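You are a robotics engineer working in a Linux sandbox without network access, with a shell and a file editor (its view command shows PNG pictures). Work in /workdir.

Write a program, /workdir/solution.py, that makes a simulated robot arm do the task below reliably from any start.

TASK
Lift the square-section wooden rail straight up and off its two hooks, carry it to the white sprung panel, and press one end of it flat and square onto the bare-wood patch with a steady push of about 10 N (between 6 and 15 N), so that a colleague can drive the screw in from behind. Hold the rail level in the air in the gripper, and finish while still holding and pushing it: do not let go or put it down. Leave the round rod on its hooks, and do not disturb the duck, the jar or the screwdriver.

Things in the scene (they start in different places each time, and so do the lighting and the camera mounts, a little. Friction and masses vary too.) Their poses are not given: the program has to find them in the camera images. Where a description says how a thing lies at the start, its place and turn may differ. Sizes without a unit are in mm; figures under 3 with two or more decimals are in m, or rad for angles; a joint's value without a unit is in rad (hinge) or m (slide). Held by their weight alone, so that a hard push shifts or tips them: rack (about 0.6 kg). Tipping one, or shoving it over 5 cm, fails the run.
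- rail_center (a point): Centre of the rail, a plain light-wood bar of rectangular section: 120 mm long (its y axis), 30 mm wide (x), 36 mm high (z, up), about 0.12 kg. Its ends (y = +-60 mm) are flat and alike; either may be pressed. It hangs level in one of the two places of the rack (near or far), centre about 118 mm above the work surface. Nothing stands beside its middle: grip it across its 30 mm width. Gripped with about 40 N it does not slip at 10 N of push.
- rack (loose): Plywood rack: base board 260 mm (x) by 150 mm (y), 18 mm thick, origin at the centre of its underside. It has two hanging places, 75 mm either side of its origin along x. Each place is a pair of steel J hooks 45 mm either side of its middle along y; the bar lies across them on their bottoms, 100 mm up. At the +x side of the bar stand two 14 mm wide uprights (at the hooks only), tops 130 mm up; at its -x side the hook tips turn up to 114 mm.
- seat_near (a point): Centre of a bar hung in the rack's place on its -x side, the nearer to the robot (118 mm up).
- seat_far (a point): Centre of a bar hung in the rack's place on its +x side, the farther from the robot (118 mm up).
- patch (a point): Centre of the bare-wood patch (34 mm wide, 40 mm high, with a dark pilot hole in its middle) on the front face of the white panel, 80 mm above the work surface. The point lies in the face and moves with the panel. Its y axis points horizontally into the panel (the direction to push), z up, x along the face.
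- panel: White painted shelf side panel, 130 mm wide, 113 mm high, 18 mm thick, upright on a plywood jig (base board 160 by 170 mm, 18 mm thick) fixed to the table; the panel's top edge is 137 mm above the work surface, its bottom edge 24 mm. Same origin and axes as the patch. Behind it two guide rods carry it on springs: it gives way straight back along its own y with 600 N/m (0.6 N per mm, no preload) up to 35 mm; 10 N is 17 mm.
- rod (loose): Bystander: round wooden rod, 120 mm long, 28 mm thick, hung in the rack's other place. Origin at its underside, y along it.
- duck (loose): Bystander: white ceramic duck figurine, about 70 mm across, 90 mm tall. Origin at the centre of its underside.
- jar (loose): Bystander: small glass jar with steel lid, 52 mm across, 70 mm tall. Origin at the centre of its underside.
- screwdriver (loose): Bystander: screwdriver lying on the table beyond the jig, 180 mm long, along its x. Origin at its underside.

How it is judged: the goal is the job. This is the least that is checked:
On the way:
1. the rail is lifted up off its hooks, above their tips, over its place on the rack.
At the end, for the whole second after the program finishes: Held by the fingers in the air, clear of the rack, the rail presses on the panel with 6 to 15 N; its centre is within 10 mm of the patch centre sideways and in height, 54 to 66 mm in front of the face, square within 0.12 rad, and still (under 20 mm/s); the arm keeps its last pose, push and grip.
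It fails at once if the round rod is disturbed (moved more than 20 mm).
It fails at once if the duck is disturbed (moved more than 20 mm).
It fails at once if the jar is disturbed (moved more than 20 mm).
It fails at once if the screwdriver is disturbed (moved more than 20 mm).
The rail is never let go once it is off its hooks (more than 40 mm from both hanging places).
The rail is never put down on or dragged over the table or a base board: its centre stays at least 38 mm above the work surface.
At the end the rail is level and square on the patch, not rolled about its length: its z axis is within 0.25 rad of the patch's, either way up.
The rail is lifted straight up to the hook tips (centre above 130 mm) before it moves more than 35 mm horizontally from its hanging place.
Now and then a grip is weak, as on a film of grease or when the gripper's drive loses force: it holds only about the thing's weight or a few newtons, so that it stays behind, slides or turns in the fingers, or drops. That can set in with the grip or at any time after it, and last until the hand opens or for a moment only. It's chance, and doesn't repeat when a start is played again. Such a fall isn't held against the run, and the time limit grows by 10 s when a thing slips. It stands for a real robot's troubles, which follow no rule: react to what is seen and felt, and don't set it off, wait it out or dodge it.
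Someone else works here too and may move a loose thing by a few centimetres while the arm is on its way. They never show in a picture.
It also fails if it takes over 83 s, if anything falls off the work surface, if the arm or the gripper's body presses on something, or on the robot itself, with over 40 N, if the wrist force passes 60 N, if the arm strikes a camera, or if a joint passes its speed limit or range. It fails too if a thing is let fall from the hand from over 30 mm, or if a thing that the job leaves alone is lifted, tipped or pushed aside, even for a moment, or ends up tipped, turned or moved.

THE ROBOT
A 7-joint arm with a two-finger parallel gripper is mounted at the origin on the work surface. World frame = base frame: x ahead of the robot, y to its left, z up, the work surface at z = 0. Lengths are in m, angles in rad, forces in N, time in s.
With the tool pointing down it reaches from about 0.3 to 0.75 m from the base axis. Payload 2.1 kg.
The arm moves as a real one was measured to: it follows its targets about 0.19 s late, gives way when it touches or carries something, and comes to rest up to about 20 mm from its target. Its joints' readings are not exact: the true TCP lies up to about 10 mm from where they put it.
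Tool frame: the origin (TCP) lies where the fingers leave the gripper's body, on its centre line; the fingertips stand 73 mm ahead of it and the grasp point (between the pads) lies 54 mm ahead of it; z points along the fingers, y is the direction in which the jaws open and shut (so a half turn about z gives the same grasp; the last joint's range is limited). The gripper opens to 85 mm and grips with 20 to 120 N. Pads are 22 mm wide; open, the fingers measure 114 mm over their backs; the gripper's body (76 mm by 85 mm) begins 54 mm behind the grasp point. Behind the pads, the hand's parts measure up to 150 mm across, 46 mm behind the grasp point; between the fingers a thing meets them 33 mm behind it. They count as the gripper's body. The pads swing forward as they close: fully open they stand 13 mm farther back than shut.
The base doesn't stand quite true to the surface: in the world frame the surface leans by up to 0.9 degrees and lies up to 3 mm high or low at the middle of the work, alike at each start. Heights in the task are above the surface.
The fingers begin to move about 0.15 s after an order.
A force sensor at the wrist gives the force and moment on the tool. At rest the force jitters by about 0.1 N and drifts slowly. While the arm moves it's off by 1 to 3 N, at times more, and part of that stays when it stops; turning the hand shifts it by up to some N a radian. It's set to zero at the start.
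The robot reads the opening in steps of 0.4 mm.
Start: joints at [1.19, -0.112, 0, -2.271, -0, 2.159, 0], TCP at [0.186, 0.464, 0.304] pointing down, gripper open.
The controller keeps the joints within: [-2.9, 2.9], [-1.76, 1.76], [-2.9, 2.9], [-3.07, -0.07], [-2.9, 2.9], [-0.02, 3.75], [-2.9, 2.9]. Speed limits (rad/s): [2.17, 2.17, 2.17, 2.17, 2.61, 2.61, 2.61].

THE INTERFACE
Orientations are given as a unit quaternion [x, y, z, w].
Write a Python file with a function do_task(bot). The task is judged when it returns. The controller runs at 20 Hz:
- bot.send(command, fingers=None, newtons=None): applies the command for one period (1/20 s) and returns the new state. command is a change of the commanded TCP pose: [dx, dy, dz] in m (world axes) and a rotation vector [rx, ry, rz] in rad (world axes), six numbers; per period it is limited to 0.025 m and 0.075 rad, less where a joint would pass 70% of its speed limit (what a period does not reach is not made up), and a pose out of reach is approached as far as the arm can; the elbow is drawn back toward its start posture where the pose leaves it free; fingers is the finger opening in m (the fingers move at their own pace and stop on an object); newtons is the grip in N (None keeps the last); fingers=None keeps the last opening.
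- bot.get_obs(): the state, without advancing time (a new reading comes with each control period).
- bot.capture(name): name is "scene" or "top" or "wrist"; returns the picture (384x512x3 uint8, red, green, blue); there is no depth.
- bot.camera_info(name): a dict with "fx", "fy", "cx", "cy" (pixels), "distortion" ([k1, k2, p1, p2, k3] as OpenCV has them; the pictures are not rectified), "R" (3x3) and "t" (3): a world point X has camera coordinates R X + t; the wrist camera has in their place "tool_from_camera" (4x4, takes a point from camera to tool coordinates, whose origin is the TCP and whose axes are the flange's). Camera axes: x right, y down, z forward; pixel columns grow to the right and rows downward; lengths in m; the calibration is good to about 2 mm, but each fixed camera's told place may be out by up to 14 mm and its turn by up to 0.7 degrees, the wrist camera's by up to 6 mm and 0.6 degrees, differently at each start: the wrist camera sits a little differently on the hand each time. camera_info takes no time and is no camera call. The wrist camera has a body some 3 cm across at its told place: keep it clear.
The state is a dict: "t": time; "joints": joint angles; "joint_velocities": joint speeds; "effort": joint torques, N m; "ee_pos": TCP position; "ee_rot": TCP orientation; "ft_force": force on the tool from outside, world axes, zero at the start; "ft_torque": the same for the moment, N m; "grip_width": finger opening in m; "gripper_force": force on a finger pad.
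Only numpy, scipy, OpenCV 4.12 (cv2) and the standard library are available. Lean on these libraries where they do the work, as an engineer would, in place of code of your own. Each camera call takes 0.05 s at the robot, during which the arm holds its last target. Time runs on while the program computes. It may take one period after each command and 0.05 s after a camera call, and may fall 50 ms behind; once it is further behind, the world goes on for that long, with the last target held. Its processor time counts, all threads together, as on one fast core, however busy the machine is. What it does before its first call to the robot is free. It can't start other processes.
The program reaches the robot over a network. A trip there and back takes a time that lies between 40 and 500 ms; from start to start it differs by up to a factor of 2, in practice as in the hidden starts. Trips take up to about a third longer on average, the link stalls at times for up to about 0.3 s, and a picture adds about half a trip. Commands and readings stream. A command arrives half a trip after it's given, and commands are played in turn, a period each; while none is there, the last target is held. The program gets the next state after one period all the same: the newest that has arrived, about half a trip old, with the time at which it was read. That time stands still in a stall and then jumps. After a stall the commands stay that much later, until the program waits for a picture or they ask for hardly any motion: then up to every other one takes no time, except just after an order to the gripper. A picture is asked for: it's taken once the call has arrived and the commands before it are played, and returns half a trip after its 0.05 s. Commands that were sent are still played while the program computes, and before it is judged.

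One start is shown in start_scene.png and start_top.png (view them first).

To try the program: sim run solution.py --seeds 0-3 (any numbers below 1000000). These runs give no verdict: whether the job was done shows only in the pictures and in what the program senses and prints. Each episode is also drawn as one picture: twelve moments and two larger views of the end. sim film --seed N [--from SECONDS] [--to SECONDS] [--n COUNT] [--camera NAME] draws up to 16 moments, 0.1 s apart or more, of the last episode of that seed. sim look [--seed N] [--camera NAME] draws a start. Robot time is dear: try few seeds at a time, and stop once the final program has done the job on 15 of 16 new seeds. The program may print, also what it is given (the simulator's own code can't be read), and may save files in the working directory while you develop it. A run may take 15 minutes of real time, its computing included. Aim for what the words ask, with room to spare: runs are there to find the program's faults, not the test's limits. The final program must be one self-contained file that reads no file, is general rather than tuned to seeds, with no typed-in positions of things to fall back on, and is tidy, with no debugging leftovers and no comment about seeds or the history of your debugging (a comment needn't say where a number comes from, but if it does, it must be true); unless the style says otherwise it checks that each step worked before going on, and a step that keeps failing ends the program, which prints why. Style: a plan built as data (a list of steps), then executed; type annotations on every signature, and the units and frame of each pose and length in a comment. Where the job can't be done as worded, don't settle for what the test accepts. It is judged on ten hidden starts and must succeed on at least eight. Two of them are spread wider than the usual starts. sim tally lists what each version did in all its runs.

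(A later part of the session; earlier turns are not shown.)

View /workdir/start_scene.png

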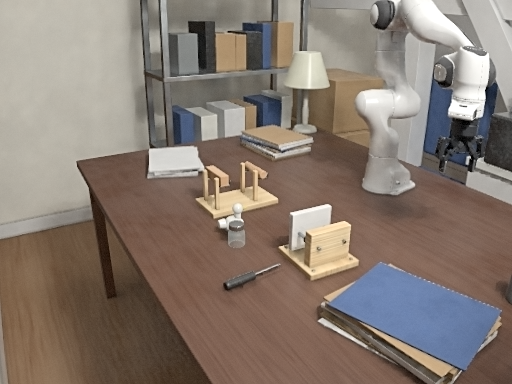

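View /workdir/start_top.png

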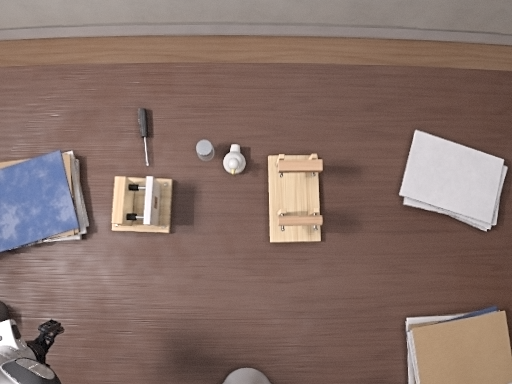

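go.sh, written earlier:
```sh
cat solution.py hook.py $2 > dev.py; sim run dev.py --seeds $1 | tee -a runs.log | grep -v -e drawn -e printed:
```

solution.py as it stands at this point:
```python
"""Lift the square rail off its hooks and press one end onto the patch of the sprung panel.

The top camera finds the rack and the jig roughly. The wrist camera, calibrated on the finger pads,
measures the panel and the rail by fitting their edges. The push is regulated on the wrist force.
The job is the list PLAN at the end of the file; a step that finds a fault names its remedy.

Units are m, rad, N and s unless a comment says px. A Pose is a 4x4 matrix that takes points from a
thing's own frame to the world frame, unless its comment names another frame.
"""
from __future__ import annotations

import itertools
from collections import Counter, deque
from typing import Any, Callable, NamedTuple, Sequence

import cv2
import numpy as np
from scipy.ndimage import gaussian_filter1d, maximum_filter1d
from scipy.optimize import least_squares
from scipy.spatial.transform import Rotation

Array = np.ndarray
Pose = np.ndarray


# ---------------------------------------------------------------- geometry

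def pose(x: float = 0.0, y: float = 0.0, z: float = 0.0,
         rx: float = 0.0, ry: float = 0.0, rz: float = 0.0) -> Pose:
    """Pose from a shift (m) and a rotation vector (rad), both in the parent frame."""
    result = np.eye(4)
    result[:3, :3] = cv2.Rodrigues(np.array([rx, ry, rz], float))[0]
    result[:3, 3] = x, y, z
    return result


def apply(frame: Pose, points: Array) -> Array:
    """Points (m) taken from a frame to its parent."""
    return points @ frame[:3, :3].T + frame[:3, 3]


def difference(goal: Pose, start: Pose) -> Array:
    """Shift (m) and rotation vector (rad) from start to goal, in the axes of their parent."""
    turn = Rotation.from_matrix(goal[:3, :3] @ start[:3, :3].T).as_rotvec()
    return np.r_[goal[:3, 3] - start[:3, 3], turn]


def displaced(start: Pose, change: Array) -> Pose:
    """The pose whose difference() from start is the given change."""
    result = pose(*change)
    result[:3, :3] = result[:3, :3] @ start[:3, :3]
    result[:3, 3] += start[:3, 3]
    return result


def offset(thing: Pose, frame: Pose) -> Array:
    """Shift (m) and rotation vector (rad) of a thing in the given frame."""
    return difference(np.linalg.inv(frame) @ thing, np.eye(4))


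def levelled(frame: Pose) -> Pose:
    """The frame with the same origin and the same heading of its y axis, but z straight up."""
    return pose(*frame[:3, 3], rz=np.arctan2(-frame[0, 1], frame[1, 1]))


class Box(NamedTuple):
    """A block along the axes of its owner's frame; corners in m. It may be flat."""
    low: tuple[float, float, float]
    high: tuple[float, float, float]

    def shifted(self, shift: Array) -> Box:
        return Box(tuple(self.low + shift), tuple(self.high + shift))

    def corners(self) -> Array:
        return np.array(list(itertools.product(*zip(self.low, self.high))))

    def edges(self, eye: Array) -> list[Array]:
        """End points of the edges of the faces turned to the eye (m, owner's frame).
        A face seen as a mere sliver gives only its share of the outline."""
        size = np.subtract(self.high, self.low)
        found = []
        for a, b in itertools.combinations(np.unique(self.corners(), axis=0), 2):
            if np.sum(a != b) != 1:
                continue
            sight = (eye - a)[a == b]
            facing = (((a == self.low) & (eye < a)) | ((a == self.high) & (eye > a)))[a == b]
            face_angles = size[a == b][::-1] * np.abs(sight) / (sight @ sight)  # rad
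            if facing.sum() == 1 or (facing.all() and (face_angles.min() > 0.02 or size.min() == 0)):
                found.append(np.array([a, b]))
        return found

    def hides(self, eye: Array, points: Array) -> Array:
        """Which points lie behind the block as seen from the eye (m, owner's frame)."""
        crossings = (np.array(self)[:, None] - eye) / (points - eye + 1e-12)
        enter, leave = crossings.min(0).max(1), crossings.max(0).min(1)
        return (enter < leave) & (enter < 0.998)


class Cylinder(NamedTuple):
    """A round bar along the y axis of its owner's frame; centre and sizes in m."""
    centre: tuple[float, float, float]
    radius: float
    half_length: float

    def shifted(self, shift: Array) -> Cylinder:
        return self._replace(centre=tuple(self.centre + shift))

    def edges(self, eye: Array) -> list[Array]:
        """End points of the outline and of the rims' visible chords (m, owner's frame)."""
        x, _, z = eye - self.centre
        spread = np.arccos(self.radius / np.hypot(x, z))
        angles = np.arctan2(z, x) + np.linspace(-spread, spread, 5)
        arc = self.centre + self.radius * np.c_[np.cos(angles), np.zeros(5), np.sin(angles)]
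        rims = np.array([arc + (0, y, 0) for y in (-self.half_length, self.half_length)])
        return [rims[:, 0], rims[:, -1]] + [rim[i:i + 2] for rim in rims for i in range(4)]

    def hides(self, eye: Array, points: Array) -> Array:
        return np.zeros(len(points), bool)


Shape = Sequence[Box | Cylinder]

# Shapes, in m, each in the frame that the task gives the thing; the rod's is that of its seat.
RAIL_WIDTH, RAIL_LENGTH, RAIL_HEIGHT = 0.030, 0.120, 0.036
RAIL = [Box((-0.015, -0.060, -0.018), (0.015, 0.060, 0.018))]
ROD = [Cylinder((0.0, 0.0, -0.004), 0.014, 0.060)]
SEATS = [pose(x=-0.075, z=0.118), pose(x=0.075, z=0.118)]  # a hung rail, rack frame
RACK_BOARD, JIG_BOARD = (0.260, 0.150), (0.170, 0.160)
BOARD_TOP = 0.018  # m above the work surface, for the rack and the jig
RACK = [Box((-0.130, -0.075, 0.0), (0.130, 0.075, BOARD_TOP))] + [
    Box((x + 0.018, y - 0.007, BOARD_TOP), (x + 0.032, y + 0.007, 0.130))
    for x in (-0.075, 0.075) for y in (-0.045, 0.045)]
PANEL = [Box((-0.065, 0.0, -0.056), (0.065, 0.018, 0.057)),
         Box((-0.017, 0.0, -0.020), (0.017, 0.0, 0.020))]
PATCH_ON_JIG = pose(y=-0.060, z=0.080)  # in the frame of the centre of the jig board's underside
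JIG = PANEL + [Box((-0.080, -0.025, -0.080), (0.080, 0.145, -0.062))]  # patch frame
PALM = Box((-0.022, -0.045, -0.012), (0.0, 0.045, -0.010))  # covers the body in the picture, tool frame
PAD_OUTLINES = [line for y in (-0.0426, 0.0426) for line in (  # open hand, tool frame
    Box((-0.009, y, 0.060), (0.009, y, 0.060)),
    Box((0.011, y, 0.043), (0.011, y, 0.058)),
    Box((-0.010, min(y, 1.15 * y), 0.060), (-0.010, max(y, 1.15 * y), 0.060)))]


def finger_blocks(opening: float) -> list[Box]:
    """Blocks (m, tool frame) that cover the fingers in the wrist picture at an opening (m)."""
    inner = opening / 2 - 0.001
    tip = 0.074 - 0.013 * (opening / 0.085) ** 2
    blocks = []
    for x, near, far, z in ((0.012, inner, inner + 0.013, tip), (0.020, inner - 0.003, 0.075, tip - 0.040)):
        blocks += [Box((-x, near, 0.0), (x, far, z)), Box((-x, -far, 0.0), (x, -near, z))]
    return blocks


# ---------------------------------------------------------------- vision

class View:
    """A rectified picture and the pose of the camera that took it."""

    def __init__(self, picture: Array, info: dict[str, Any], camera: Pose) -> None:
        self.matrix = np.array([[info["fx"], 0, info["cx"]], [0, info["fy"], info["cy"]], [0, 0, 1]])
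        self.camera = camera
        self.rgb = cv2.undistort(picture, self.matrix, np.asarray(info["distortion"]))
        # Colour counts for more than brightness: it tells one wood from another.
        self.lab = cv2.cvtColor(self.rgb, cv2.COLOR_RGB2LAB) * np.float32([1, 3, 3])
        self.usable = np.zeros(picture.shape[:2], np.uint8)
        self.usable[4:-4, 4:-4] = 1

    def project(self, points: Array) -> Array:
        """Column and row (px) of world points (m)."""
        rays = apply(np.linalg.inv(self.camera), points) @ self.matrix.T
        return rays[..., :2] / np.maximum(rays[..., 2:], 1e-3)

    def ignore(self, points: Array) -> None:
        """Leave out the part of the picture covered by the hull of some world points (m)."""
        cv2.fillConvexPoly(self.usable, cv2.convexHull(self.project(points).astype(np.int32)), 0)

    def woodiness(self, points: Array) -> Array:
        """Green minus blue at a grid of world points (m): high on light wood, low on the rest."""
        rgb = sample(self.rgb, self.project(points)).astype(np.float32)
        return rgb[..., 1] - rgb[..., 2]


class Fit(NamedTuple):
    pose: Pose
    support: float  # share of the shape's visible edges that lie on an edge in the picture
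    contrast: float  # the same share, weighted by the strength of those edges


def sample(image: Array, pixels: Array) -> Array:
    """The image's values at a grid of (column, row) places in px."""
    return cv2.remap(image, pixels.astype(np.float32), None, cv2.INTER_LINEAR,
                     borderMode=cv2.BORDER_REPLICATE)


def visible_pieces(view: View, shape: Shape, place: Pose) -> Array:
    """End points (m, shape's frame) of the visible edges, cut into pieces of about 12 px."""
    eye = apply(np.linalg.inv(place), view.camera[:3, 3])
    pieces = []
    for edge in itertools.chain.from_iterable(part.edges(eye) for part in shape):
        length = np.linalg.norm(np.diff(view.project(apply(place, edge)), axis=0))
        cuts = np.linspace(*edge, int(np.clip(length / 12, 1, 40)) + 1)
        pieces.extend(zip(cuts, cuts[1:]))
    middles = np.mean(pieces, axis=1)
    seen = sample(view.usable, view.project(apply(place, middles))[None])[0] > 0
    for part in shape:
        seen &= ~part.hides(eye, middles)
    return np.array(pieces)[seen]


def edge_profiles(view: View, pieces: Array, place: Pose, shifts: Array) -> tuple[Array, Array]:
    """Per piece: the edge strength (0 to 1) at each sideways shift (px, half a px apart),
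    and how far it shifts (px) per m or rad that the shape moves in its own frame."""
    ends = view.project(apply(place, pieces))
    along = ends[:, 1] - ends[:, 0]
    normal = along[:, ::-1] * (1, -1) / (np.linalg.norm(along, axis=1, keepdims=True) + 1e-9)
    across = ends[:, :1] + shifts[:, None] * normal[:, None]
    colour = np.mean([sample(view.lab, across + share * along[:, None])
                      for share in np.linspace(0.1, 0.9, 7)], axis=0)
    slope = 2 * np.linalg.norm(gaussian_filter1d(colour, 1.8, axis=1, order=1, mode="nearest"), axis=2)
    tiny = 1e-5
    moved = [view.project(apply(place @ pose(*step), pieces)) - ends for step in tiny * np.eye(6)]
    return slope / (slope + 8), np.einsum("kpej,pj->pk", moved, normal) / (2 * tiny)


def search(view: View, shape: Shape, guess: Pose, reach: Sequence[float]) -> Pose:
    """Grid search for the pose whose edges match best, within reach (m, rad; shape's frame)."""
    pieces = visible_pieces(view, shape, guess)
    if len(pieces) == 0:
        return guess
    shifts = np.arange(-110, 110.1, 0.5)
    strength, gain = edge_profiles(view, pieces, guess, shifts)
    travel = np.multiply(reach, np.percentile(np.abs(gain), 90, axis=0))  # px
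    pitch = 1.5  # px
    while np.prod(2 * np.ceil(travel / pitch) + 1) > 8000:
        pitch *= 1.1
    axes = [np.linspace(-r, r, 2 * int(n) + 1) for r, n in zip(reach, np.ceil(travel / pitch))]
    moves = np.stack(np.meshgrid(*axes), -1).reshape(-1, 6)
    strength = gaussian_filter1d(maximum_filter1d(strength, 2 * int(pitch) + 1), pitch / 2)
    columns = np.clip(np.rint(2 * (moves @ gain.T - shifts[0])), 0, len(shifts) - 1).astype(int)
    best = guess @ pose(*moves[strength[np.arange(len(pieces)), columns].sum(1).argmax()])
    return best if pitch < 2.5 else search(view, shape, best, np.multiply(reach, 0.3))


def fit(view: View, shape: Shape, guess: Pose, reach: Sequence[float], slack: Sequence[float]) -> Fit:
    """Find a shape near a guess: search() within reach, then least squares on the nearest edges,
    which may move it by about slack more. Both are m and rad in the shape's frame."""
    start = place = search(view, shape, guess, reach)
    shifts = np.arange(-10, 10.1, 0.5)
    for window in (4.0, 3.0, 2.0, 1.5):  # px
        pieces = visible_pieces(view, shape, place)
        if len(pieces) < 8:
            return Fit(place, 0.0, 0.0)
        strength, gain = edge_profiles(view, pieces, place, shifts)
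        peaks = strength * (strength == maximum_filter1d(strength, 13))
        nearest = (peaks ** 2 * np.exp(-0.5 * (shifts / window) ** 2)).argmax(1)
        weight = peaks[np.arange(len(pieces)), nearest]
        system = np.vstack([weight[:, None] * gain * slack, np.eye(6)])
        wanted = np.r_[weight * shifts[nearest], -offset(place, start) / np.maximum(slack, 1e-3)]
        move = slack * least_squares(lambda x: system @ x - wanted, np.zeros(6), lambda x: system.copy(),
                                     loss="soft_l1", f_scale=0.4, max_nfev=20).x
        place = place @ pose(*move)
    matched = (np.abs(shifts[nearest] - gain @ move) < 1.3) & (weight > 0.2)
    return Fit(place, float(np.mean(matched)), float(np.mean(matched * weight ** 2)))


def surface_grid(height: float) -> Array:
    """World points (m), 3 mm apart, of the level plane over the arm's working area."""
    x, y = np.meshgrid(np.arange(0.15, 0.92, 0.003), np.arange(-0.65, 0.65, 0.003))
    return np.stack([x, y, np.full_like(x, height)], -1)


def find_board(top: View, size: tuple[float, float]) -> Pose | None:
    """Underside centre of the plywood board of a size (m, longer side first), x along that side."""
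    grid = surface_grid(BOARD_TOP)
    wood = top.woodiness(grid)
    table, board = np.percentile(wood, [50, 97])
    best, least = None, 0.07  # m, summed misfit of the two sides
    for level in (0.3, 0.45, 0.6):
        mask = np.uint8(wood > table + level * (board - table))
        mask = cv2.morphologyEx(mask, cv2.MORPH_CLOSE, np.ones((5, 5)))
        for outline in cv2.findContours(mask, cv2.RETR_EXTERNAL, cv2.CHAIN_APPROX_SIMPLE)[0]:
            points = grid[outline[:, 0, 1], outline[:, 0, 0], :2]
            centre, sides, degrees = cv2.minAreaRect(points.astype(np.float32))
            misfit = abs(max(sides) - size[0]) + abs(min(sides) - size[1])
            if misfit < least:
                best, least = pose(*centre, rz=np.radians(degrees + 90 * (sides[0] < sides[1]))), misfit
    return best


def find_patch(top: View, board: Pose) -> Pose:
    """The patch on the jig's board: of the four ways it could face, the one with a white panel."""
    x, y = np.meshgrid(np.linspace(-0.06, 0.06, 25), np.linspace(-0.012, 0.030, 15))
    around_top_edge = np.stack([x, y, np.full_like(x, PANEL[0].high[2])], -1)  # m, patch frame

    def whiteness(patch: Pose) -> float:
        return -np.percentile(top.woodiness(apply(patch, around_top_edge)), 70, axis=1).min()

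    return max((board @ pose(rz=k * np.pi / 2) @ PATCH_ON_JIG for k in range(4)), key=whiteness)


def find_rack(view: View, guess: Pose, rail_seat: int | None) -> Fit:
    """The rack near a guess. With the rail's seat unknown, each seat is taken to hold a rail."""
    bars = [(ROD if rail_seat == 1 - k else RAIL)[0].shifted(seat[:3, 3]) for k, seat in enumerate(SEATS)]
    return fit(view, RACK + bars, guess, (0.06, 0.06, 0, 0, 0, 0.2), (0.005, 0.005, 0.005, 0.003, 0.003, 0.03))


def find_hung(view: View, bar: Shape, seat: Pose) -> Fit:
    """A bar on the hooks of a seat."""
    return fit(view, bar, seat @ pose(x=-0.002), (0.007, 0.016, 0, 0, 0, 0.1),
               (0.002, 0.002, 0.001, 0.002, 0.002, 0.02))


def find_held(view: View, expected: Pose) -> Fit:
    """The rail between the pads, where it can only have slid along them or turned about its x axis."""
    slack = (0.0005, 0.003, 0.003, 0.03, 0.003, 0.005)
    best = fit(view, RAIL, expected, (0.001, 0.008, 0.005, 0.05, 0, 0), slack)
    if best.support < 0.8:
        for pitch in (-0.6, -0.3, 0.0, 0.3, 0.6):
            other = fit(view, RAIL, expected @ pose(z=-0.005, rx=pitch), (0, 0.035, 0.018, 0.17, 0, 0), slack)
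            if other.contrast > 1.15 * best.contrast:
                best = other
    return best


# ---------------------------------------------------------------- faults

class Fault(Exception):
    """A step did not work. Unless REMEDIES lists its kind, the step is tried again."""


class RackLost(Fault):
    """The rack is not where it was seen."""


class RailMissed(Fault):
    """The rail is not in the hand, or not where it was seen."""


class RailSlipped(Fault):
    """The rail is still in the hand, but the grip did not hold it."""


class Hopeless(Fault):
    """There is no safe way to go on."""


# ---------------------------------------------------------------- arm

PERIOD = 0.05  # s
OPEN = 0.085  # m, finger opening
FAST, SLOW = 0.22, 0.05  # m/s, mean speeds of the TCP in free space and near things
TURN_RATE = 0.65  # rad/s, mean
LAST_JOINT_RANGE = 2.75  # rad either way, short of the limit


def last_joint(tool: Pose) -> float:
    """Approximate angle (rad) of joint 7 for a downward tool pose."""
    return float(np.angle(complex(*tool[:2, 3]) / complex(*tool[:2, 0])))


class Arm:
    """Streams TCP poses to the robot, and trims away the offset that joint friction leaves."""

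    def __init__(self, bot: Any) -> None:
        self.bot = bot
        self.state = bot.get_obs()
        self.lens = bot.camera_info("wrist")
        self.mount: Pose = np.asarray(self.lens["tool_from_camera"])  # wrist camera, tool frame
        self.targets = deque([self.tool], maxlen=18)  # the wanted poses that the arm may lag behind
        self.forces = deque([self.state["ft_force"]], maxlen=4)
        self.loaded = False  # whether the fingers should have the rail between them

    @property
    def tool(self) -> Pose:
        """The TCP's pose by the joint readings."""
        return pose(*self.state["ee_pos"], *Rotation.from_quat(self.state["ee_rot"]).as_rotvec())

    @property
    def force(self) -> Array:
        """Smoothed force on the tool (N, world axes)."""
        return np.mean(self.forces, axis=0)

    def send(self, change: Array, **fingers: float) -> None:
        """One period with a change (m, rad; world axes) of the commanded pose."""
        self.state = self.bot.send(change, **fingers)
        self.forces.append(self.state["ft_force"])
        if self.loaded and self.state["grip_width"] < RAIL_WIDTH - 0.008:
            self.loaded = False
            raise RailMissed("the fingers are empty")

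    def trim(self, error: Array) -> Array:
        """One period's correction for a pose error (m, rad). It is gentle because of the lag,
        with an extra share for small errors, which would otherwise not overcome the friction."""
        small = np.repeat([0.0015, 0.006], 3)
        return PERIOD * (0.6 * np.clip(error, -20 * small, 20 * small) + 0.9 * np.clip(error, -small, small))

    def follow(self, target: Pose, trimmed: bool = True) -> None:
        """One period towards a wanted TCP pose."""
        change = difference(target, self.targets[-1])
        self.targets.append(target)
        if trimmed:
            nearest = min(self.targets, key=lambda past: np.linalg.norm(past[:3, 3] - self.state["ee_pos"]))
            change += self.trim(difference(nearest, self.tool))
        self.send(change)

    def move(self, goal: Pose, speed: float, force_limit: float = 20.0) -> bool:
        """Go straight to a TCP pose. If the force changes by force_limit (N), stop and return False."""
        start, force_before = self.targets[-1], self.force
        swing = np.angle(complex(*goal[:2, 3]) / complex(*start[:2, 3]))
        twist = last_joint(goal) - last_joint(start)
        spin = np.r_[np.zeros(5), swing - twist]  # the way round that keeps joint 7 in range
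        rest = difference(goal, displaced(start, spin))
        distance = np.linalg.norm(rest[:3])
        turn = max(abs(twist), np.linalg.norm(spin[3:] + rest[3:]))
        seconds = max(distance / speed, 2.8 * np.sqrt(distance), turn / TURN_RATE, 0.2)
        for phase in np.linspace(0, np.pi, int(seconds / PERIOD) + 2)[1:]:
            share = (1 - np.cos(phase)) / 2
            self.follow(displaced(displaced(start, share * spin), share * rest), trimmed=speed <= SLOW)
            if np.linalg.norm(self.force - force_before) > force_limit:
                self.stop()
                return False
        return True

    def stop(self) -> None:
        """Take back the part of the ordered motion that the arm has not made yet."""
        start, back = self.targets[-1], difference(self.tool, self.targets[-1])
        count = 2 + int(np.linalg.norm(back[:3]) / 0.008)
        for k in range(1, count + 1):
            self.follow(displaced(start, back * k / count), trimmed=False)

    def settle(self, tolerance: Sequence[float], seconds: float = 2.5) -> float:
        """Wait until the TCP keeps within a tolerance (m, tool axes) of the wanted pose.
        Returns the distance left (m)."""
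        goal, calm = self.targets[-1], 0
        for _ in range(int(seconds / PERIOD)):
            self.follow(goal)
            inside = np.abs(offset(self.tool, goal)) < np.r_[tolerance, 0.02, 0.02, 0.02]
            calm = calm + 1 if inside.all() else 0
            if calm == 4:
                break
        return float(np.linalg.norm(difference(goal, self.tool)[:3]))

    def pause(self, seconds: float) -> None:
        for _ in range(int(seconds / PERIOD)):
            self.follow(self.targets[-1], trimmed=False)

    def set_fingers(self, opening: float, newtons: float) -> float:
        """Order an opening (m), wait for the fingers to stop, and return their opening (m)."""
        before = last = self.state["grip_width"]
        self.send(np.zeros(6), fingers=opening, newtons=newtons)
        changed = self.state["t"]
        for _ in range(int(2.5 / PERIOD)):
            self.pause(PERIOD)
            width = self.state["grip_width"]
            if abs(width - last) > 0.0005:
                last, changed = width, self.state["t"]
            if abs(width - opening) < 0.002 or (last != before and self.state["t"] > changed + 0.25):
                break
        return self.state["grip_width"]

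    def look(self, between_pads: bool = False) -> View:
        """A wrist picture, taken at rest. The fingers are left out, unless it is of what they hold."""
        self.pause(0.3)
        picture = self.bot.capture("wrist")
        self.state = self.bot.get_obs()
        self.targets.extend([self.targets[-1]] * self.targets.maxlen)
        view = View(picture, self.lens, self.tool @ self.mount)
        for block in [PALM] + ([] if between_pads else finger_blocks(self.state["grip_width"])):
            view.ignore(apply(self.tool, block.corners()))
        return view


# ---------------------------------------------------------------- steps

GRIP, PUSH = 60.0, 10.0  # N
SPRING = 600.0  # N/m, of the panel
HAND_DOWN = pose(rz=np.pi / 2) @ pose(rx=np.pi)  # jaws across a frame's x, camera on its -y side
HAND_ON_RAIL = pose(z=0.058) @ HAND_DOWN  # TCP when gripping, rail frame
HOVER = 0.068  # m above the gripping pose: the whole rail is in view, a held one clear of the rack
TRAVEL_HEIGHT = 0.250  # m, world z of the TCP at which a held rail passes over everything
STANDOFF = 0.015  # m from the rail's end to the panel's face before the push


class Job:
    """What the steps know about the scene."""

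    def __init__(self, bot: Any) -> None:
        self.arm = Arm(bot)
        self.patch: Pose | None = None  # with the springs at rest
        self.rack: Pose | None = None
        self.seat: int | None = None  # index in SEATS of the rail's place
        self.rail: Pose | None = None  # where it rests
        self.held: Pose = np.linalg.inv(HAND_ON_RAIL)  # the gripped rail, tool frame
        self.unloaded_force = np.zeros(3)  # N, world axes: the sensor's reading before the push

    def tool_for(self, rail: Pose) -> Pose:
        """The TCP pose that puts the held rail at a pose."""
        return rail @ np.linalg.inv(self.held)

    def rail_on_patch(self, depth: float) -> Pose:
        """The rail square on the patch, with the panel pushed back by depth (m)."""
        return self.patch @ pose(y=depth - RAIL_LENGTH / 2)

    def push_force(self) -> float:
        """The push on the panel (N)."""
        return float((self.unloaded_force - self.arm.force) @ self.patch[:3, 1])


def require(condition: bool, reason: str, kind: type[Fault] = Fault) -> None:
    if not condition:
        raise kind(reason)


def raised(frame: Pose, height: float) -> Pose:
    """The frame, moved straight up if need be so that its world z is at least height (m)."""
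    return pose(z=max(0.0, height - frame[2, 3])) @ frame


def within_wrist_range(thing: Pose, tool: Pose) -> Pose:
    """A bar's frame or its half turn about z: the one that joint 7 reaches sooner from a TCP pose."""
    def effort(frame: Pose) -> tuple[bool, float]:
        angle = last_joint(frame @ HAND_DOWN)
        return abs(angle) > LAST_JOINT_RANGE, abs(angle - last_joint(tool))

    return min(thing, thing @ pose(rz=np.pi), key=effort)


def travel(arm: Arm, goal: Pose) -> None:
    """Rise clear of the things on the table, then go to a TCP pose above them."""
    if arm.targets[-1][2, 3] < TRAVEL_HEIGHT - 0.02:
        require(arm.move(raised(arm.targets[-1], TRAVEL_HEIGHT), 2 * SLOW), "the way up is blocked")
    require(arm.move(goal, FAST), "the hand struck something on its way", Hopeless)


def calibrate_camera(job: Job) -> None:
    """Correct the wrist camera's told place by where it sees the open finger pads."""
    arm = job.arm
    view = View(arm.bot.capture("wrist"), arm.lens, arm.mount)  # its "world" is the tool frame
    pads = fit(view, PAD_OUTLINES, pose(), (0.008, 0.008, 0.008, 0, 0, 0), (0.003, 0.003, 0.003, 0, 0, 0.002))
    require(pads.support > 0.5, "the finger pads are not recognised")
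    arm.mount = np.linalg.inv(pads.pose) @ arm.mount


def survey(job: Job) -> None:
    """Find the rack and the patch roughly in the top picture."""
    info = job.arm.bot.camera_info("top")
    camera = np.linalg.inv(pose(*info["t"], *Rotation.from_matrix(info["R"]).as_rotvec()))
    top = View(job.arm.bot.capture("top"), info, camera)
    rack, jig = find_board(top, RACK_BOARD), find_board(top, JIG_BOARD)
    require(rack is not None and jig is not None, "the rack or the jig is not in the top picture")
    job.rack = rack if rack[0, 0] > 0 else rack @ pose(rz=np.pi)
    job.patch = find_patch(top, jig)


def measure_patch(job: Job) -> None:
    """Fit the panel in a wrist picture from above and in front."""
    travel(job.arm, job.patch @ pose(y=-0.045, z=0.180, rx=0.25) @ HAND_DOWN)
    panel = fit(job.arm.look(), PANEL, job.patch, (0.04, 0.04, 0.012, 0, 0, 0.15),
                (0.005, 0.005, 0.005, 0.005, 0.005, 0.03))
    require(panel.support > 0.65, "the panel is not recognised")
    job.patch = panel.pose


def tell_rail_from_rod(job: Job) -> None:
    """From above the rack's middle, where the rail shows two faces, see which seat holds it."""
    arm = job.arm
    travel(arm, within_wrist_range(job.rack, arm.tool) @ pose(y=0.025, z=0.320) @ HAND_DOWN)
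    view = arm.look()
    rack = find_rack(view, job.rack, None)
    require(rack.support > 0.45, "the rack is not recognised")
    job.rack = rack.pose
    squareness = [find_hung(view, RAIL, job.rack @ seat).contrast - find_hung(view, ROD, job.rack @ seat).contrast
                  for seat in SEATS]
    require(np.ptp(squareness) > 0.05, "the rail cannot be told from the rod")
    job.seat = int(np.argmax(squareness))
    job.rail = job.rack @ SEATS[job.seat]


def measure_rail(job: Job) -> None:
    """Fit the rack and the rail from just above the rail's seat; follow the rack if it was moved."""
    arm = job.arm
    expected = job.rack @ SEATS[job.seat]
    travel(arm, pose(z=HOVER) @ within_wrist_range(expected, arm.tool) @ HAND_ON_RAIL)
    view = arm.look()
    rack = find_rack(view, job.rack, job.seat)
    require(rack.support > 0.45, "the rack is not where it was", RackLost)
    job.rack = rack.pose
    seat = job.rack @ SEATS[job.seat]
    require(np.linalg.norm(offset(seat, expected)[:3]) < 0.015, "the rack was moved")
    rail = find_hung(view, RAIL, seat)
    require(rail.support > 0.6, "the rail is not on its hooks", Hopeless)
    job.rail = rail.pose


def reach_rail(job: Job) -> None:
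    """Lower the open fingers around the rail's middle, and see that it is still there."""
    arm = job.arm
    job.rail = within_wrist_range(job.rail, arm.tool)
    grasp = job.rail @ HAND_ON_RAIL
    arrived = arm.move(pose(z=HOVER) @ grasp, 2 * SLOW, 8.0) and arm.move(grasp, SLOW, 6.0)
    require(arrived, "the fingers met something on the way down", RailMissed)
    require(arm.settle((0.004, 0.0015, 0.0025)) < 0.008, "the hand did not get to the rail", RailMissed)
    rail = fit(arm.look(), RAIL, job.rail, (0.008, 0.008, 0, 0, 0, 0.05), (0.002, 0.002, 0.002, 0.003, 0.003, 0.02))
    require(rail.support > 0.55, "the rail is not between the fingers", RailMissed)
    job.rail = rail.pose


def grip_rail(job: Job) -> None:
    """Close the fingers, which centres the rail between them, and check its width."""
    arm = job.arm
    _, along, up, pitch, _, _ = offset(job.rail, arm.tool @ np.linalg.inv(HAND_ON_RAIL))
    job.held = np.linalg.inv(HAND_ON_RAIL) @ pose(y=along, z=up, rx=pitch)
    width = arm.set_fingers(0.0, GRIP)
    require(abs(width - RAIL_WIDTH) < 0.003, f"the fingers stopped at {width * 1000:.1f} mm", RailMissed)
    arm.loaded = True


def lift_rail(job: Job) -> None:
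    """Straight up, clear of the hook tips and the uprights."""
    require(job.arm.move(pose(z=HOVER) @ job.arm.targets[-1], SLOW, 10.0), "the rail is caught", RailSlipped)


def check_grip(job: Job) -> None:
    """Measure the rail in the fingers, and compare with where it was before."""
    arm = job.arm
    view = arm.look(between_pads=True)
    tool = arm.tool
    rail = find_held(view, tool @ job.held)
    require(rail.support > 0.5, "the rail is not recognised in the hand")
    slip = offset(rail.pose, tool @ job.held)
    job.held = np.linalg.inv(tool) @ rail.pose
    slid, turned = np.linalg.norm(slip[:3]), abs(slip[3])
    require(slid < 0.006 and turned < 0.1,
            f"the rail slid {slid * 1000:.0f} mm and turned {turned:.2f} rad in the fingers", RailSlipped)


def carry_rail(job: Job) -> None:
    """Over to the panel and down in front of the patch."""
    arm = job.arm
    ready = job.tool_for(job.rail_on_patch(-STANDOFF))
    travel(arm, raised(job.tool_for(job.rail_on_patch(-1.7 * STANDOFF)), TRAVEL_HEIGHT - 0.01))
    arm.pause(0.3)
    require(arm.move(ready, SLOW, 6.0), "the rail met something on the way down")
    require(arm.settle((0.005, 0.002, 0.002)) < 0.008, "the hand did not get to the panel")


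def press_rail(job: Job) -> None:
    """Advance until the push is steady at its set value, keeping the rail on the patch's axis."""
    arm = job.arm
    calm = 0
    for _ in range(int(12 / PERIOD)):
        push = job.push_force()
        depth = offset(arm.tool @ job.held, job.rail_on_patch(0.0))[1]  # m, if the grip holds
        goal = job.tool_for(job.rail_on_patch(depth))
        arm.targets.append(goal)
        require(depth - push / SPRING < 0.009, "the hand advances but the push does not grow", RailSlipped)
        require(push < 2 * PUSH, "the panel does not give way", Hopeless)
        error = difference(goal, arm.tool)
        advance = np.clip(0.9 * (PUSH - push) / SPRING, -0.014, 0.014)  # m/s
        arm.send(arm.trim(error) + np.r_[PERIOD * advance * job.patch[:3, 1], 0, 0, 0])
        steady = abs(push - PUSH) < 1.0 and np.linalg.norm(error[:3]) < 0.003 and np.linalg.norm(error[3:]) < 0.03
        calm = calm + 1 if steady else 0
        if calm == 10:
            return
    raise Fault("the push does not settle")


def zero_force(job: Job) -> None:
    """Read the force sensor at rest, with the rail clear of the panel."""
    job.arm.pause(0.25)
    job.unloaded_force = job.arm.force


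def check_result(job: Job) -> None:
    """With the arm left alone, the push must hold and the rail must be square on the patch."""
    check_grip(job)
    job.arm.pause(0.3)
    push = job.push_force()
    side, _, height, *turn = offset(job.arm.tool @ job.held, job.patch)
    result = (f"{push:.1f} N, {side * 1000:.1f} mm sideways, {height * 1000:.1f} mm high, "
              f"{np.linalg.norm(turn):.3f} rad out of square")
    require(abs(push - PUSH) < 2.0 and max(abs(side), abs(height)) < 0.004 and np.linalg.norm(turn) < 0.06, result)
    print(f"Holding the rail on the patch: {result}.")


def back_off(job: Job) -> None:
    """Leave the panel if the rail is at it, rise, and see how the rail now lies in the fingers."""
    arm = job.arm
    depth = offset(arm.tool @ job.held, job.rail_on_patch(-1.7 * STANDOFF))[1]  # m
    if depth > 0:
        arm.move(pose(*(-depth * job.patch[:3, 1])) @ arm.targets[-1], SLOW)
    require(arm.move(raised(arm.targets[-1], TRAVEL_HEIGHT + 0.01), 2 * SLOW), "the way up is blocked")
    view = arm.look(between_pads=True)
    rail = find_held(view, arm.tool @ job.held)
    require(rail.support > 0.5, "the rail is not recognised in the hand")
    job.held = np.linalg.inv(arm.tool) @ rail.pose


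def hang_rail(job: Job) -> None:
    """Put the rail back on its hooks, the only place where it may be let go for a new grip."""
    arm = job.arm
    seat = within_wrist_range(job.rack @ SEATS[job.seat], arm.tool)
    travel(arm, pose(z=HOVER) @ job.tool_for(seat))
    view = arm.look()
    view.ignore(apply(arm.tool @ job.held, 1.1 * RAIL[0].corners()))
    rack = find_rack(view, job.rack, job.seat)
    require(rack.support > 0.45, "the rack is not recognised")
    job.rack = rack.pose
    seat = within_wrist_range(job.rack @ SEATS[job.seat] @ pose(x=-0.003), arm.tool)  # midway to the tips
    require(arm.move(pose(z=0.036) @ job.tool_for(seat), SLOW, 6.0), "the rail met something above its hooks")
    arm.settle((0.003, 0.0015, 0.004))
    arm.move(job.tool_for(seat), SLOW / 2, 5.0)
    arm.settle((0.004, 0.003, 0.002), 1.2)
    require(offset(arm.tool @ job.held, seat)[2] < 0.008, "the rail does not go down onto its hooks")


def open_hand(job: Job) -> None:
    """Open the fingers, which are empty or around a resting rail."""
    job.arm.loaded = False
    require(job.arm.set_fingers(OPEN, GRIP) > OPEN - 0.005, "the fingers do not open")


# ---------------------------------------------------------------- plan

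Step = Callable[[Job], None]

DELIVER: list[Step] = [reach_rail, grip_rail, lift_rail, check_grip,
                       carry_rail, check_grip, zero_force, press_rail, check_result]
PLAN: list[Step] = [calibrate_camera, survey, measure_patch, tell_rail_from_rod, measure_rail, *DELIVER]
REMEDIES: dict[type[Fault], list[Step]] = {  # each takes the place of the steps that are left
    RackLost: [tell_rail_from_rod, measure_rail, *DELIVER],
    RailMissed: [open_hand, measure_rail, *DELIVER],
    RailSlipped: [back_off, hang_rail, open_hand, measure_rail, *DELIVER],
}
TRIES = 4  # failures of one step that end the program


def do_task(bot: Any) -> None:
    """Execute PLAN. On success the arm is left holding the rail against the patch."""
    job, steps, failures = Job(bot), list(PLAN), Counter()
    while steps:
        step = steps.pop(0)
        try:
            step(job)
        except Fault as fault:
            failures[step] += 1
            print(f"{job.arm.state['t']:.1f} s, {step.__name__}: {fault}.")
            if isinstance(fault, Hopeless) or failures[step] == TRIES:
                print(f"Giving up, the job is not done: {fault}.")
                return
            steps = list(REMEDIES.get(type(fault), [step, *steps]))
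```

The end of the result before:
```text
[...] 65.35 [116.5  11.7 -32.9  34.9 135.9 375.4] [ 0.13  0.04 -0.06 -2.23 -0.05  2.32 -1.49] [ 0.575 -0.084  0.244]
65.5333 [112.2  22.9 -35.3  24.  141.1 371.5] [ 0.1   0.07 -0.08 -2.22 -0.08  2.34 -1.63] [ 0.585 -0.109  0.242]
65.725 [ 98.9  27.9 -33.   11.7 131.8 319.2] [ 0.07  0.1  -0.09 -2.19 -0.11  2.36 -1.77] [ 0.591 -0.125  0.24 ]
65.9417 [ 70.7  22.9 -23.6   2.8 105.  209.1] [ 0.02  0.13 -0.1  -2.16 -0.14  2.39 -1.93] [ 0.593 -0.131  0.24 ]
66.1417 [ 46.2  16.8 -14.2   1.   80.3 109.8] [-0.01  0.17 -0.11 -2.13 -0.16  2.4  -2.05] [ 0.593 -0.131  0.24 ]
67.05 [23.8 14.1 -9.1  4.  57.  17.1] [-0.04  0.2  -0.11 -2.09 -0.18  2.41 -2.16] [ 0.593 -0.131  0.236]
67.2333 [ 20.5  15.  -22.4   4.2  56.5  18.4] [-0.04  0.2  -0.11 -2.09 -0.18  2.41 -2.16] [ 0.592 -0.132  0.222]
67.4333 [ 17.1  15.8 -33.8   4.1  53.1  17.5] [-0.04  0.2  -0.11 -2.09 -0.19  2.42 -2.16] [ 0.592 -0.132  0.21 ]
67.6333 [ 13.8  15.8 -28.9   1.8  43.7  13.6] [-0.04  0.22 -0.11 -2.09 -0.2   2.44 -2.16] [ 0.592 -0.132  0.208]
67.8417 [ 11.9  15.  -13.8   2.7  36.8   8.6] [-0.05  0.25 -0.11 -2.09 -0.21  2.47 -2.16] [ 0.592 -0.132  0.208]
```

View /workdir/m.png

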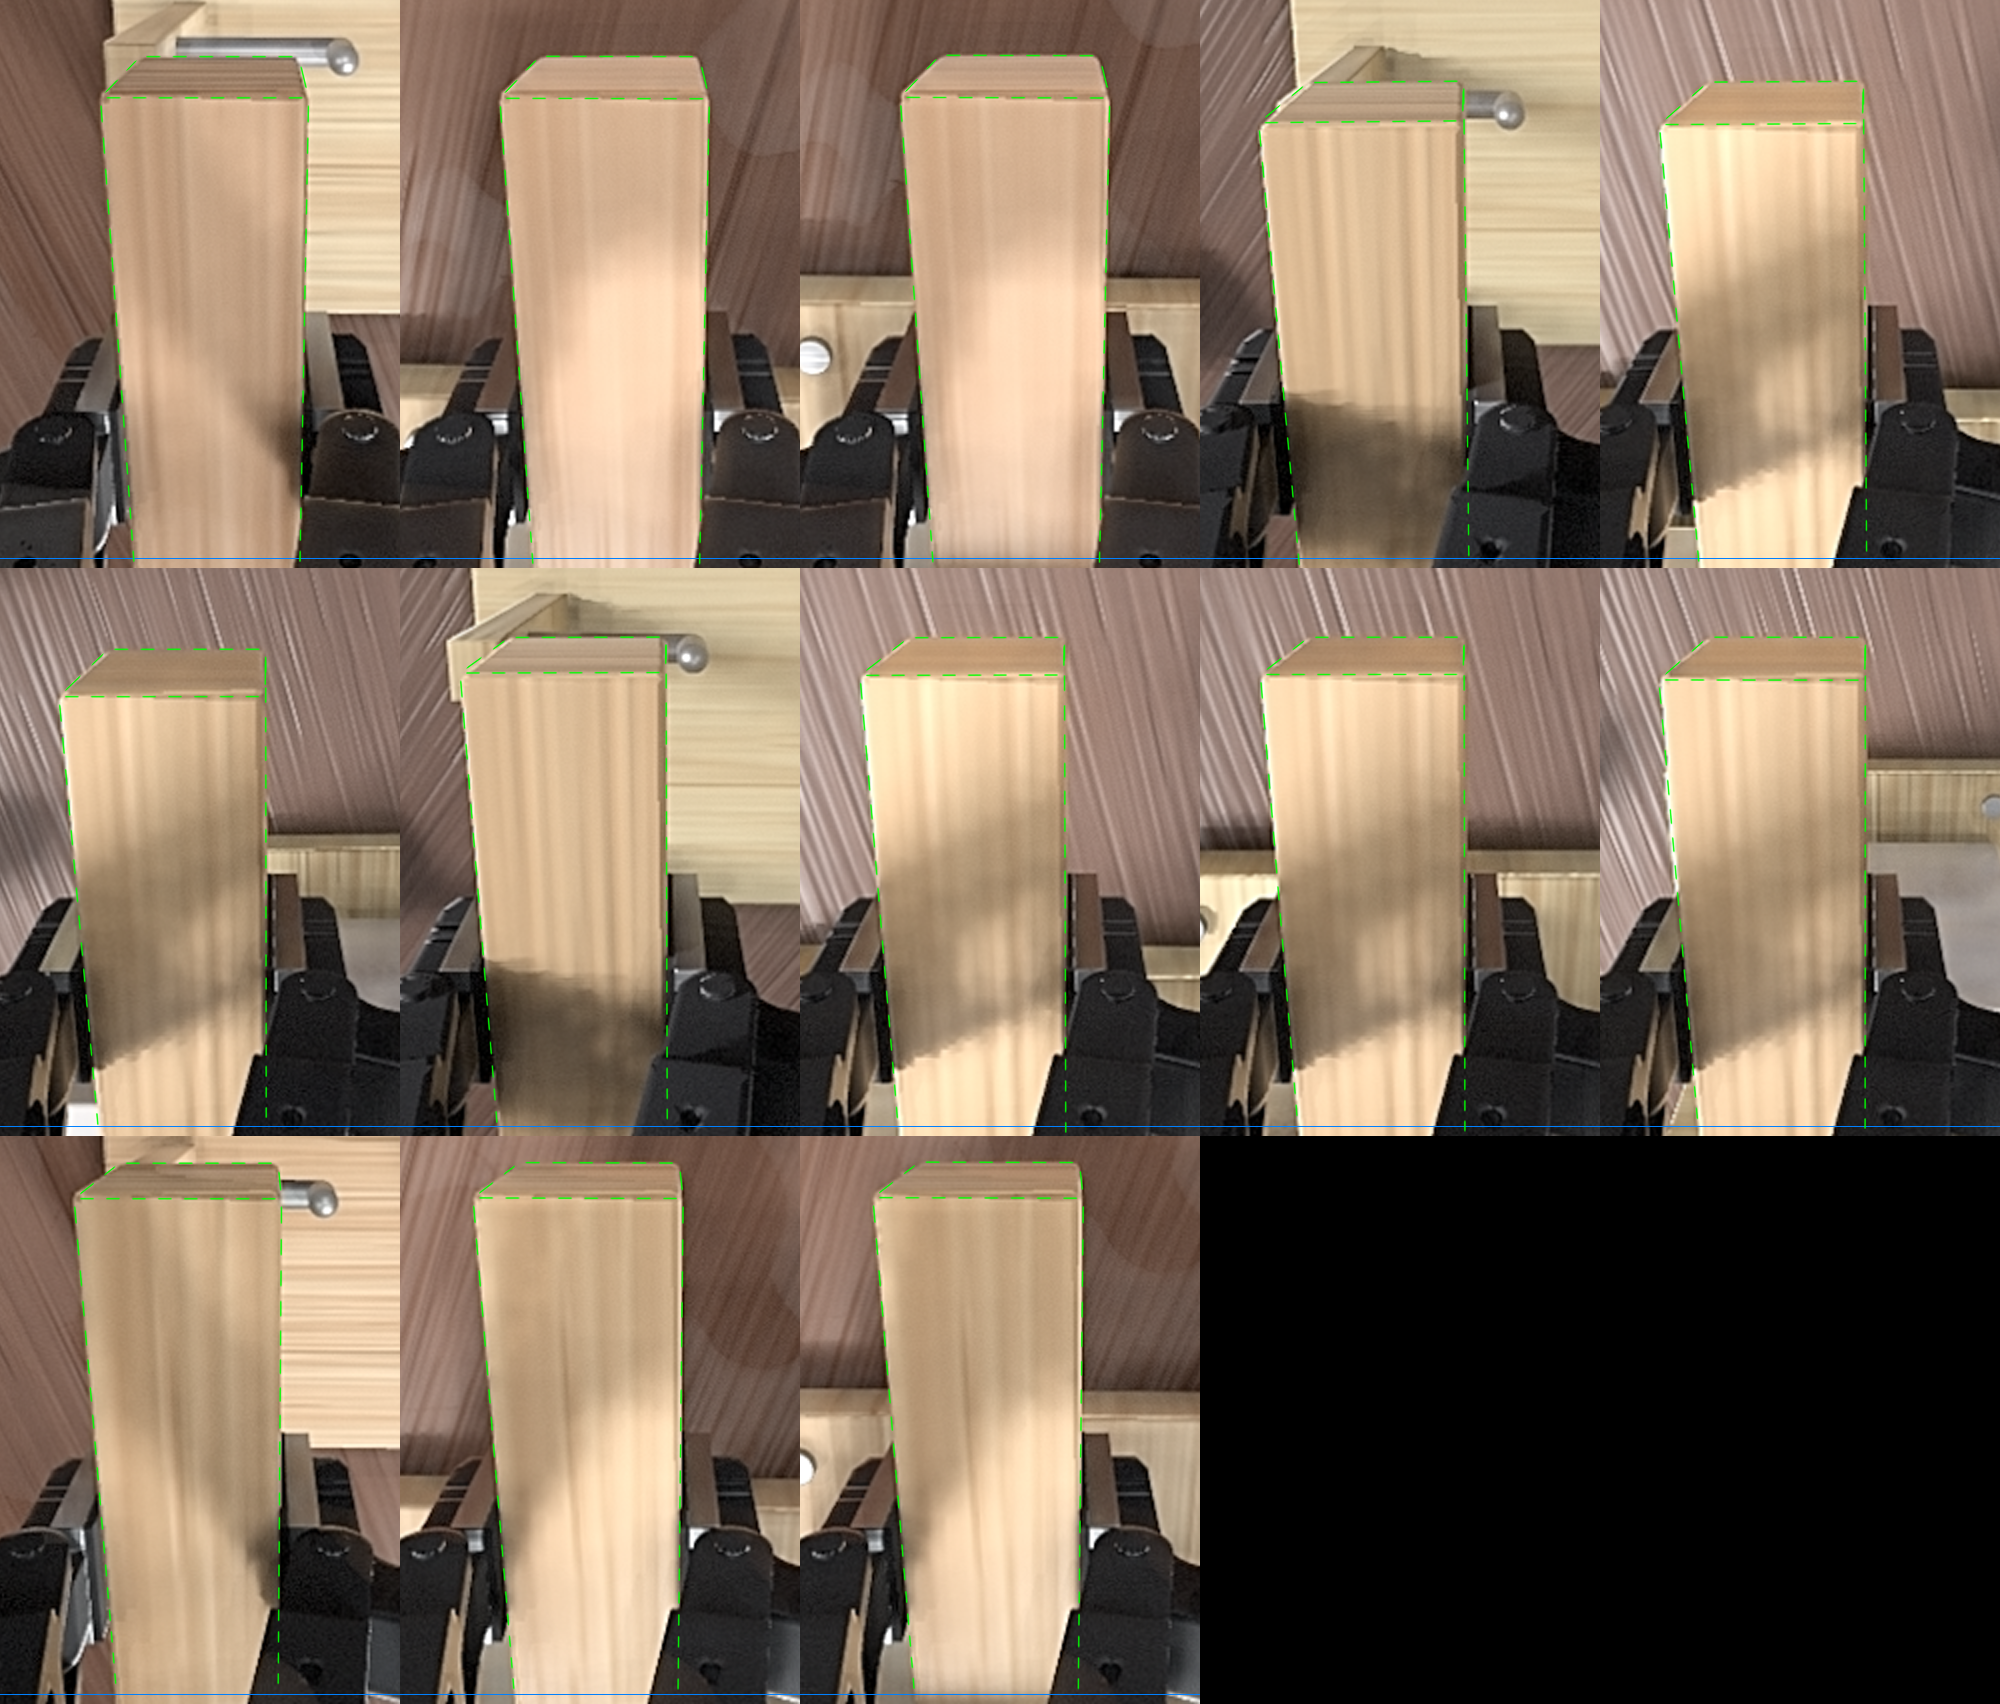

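```bash
cd /workdir; cat > ed.py <<'E'
s=open('solution.py').read()
def rep(a,b):
    global s
    assert a in s,a
    s=s.replace(a,b)
def cut(a,b,new):
    global s
    i=s.index(a);j=s.index(b,i+1);s=s[:i]+new+s[j:]
def save(): open('solution.py','w').write(s)
E
python3 - <<'E'
from ed import *
cut('    def trim(self','    def move(','''    def follow(self, target: Pose, error: Array | float = 0.0) -> None:
        """One period towards a wanted TCP pose, with a correction for a pose error (m, rad; world axes).
        The correction is gentle because of the lag, with an extra share for small errors,
        which would otherwise not overcome the friction."""
        small = np.repeat([0.0015, 0.006], 3)
        rate = 0.6 * np.clip(error, -20 * small, 20 * small) + 0.9 * np.clip(error, -small, small)
        change = difference(target, self.targets[-1]) + PERIOD * rate
        self.targets.append(target)
        self.send(change)

    def path_error(self) -> Array:
        """The way (m, rad; world axes) from the TCP to the nearest of the recent wanted poses."""
        nearest = min(self.targets, key=lambda past: np.linalg.norm(past[:3, 3] - self.state["ee_pos"]))
        return difference(nearest, self.tool)

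''')
rep("            self.follow(displaced(displaced(start, share * spin), share * rest), trimmed=speed <= SLOW)","""            target = displaced(displaced(start, share * spin), share * rest)
            self.follow(target, self.path_error() if speed <= SLOW else 0.0)""")
rep(", trimmed=False)",")")
rep("self.follow(goal)","self.follow(goal, self.path_error())")
cut('    calm = 0\n    for _ in range(int(12','        steady =','''    touching = job.tool_for(job.rail_on_patch(0.0))
    ordered = offset(arm.targets[-1] @ job.held, job.rail_on_patch(0.0))[1]  # m; the arm gives way too
    calm = 0
    for _ in range(int(12 / PERIOD)):
        push = job.push_force()
        depth = offset(arm.tool @ job.held, job.rail_on_patch(0.0))[1]  # m, if the grip holds
        require(depth - push / SPRING < 0.009, "the hand advances but the push does not grow", RailSlipped)
        require(push < 2 * PUSH, "the panel does not give way", Hopeless)
        ordered += PERIOD * np.clip(1.5 * (PUSH - push) / SPRING, -0.016, 0.016)
        error = difference(job.tool_for(job.rail_on_patch(depth)), arm.tool)
        arm.follow(job.tool_for(job.rail_on_patch(ordered)), error)
'''.split('\n',1)[1])
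rep('''    depth = offset(arm.tool @ job.held, job.rail_on_patch(-1.7 * STANDOFF))[1]  # m
    if depth > 0:
        arm.move(pose(*(-depth * job.patch[:3, 1])) @ arm.targets[-1], SLOW)
''','''    side, depth = offset(arm.targets[-1] @ job.held, job.rail_on_patch(-STANDOFF))[:2]  # m
    if depth > 0 and abs(side) < RAIL_WIDTH:
        arm.move(pose(*(-depth * job.patch[:3, 1])) @ arm.targets[-1], 1.2 * SLOW)
''')
rep("np.linalg.norm(turn) < 0.06, result)","np.linalg.norm(turn) < 0.06,\n            result, PushOff)")
rep('class Hopeless','''class PushOff(Fault):
    """The rail is on the panel, but its force or its place is not right yet."""


class Hopeless''')
rep("    RailMissed: [","    PushOff: [press_rail, check_result],\n    RailMissed: [")
rep("pose(y=0.025, z=0.320)","pose(y=0.010, z=0.320)")
rep("RACK + bars, guess, (0.06, 0.06, 0, 0, 0, 0.2), (","RACK + bars, levelled(guess), (0.06, 0.06, 0, 0, 0, 0.2),\n               (")
save()
E
sh go.sh 10-17
```

```text
seed 10: ran (34.52 s, 0.64 s of it while the program computed)
  peaks (forces smoothed over 0.04 s; joint_speed as a share of its limit): {'wrist_N': 10.13, 'joint_speed': 0.36}
    d/r_217363_3683.pkl
    Holding the rail on the patch: 9.9 N, -1.3 mm sideways, -1.0 mm high, 0.015 rad out of square.
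    end t=31.0
    push after 9.7..10.1
    calibrate:0.92/0.60 measure_p:0.91/0.49 tell_rail:0.59/0.33,0.60/0.40,0.65/0.41,0.85/0.39,0.64/0.22 measure_r:0.78/0.44,0.76/0.45 reach_rai:0.92/0.49 check_gri:0.76/0.45,0.47/0.28,0.67/0.38,0.75/0.43,0.53/0.33,0.58/0.35 check_gri:0.92/0.59 check_res:0.87/0.54
seed 11: ran (34.85 s, 0.48 s of it while the program computed)
  peaks (forces smoothed over 0.04 s; joint_speed as a share of its limit): {'wrist_N': 10.07, 'joint_speed': 0.44}
    d/r_217363_1370.pkl
    Holding the rail on the patch: 10.0 N, 0.2 mm sideways, -0.3 mm high, 0.011 rad out of square.
    end t=30.9
    push after 9.9..10.2
    calibrate:0.75/0.48 measure_p:0.86/0.47 tell_rail:0.63/0.37,0.96/0.55,0.47/0.32,0.38/0.21,0.79/0.46 measure_r:0.77/0.48,0.88/0.51 reach_rai:0.88/0.46 check_gri:0.86/0.48 check_gri:0.88/0.55 check_res:0.88/0.55
seed 12: ran (34.66 s, 1.0 s of it while the program computed)
  peaks (forces smoothed over 0.04 s; joint_speed as a share of its limit): {'wrist_N': 10.33, 'joint_speed': 0.44}
    d/r_217363_4361.pkl
    Holding the rail on the patch: 9.7 N, -0.2 mm sideways, -1.1 mm high, 0.015 rad out of square.
    end t=31.1
    push after 9.7..9.9
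    calibrate:1.00/0.58 measure_p:0.84/0.51 tell_rail:0.59/0.39,0.77/0.41,0.89/0.46,0.96/0.57,0.46/0.28 measure_r:0.76/0.43,0.89/0.49 reach_rai:0.82/0.45 check_gri:0.80/0.41,0.45/0.24,0.64/0.35,0.66/0.35,0.66/0.35,0.53/0.30 check_gri:0.68/0.33,0.44/0.21,0.56/0.32,0.68/0.33,0.58/0.33,0.46/0.27 check_res:0.66/0.34,0.42/0.22,0.66/0.34,0.66/0.34,0.53/0.31,0.46/0.25
seed 13: ran (30.71 s, 0.53 s of it while the program computed)
  peaks (forces smoothed over 0.04 s; joint_speed as a share of its limit): {'wrist_N': 10.0, 'joint_speed': 0.43}
    d/r_217363_4093.pkl
    Holding the rail on the patch: 9.8 N, 0.6 mm sideways, -0.8 mm high, 0.012 rad out of square.
    end t=27.2
    push after 9.8..10.1
    calibrate:0.83/0.50 measure_p:0.83/0.45 tell_rail:0.67/0.38,0.44/0.22,0.85/0.36,0.92/0.48,0.81/0.46 measure_r:0.77/0.40,0.88/0.42 reach_rai:0.84/0.38 check_gri:0.90/0.46 check_gri:0.85/0.45 check_res:0.94/0.50
seed 14: ran (39.23 s, 0.92 s of it while the program computed)
  peaks (forces smoothed over 0.04 s; joint_speed as a share of its limit): {'wrist_N': 10.07, 'joint_speed': 0.4}
    d/r_217397_4769.pkl
    7.3 s, tell_rail_from_rod: the rail cannot be told from the rod.
    8.6 s, tell_rail_from_rod: the rail cannot be told from the rod.
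    9.9 s, tell_rail_from_rod: the rail cannot be told from the rod.
    Holding the rail on the patch: 9.8 N, 0.9 mm sideways, -1.7 mm high, 0.010 rad out of square.
    end t=35.2
    push after 9.7..10.0
    calibrate:1.00/0.61 measure_p:0.79/0.40 tell_rail:0.60/0.32,0.82/0.41,0.51/0.36,0.56/0.30,0.46/0.26 tell_rail:0.58/0.32,0.80/0.40,0.50/0.35,0.56/0.30,0.46/0.26 tell_rail:0.56/0.29,0.78/0.39,0.51/0.36,0.56/0.31,0.56/0.31 tell_rail:0.54/0.28,0.82/0.41,0.51/0.36,0.61/0.31,0.83/0.49 measure_r:0.76/0.45,0.79/0.45 reach_rai:0.84/0.44 check_gri:0.80/0.43 check_gri:0.90/0.45 check_res:0.84/0.44
seed 15: ran (34.51 s, 0.77 s of it while the program computed)
  peaks (forces smoothed over 0.04 s; joint_speed as a share of its limit): {'wrist_N': 9.8, 'joint_speed': 0.42}
    d/r_217397_6584.pkl
    Holding the rail on the patch: 10.0 N, -1.7 mm sideways, 0.5 mm high, 0.008 rad out of square.
    end t=30.6
    push after 9.7..10.0
    calibrate:1.00/0.58 measure_p:0.92/0.50 tell_rail:0.57/0.34,0.68/0.37,0.50/0.28,0.25/0.15,0.76/0.48 measure_r:0.77/0.45,0.90/0.46 reach_rai:0.87/0.44 check_gri:0.81/0.47 check_gri:0.61/0.26,0.46/0.18,0.60/0.26,0.63/0.27,0.48/0.21,0.55/0.26 check_res:0.75/0.36,0.46/0.20,0.59/0.31,0.67/0.31,0.49/0.27,0.45/0.24
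seed 16: ran (32.62 s, 0.78 s of it while the program computed)
  peaks (forces smoothed over 0.04 s; joint_speed as a share of its limit): {'wrist_N': 9.7, 'joint_speed': 0.49}
    d/r_217398_2673.pkl
    Holding the rail on the patch: 9.7 N, -0.6 mm sideways, 1.3 mm high, 0.007 rad out of square.
    end t=28.7
    push after 9.5..9.9
    calibrate:0.83/0.46 measure_p:0.94/0.53 tell_rail:0.68/0.44,0.40/0.26,0.97/0.44,0.90/0.55,0.66/0.34 measure_r:0.76/0.43,0.88/0.53 reach_rai:0.86/0.51 check_gri:0.82/0.45 check_gri:0.76/0.36,0.47/0.21,0.71/0.34,0.69/0.34,0.66/0.33,0.57/0.27 check_res:0.80/0.37,0.56/0.26,0.80/0.37,0.80/0.37,0.57/0.28,0.59/0.29
seed 17: ran (32.43 s, 0.58 s of it while the program computed)
  peaks (forces smoothed over 0.04 s; joint_speed as a share of its limit): {'wrist_N': 10.1, 'joint_speed': 0.5}
    d/r_217399_5797.pkl
    Holding the rail on the patch: 10.0 N, 1.5 mm sideways, -1.5 mm high, 0.011 rad out of square.
    end t=28.3
    push after 9.8..10.2
    calibrate:0.75/0.50 measure_p:0.83/0.45 tell_rail:0.52/0.27,0.86/0.38,0.41/0.22,0.44/0.21,0.86/0.42 measure_r:0.79/0.46,0.88/0.42 reach_rai:0.81/0.35 check_gri:0.75/0.43,0.42/0.25,0.75/0.48,0.75/0.48,0.75/0.48,0.62/0.37 check_gri:0.82/0.49 check_res:0.88/0.51
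8 run
```

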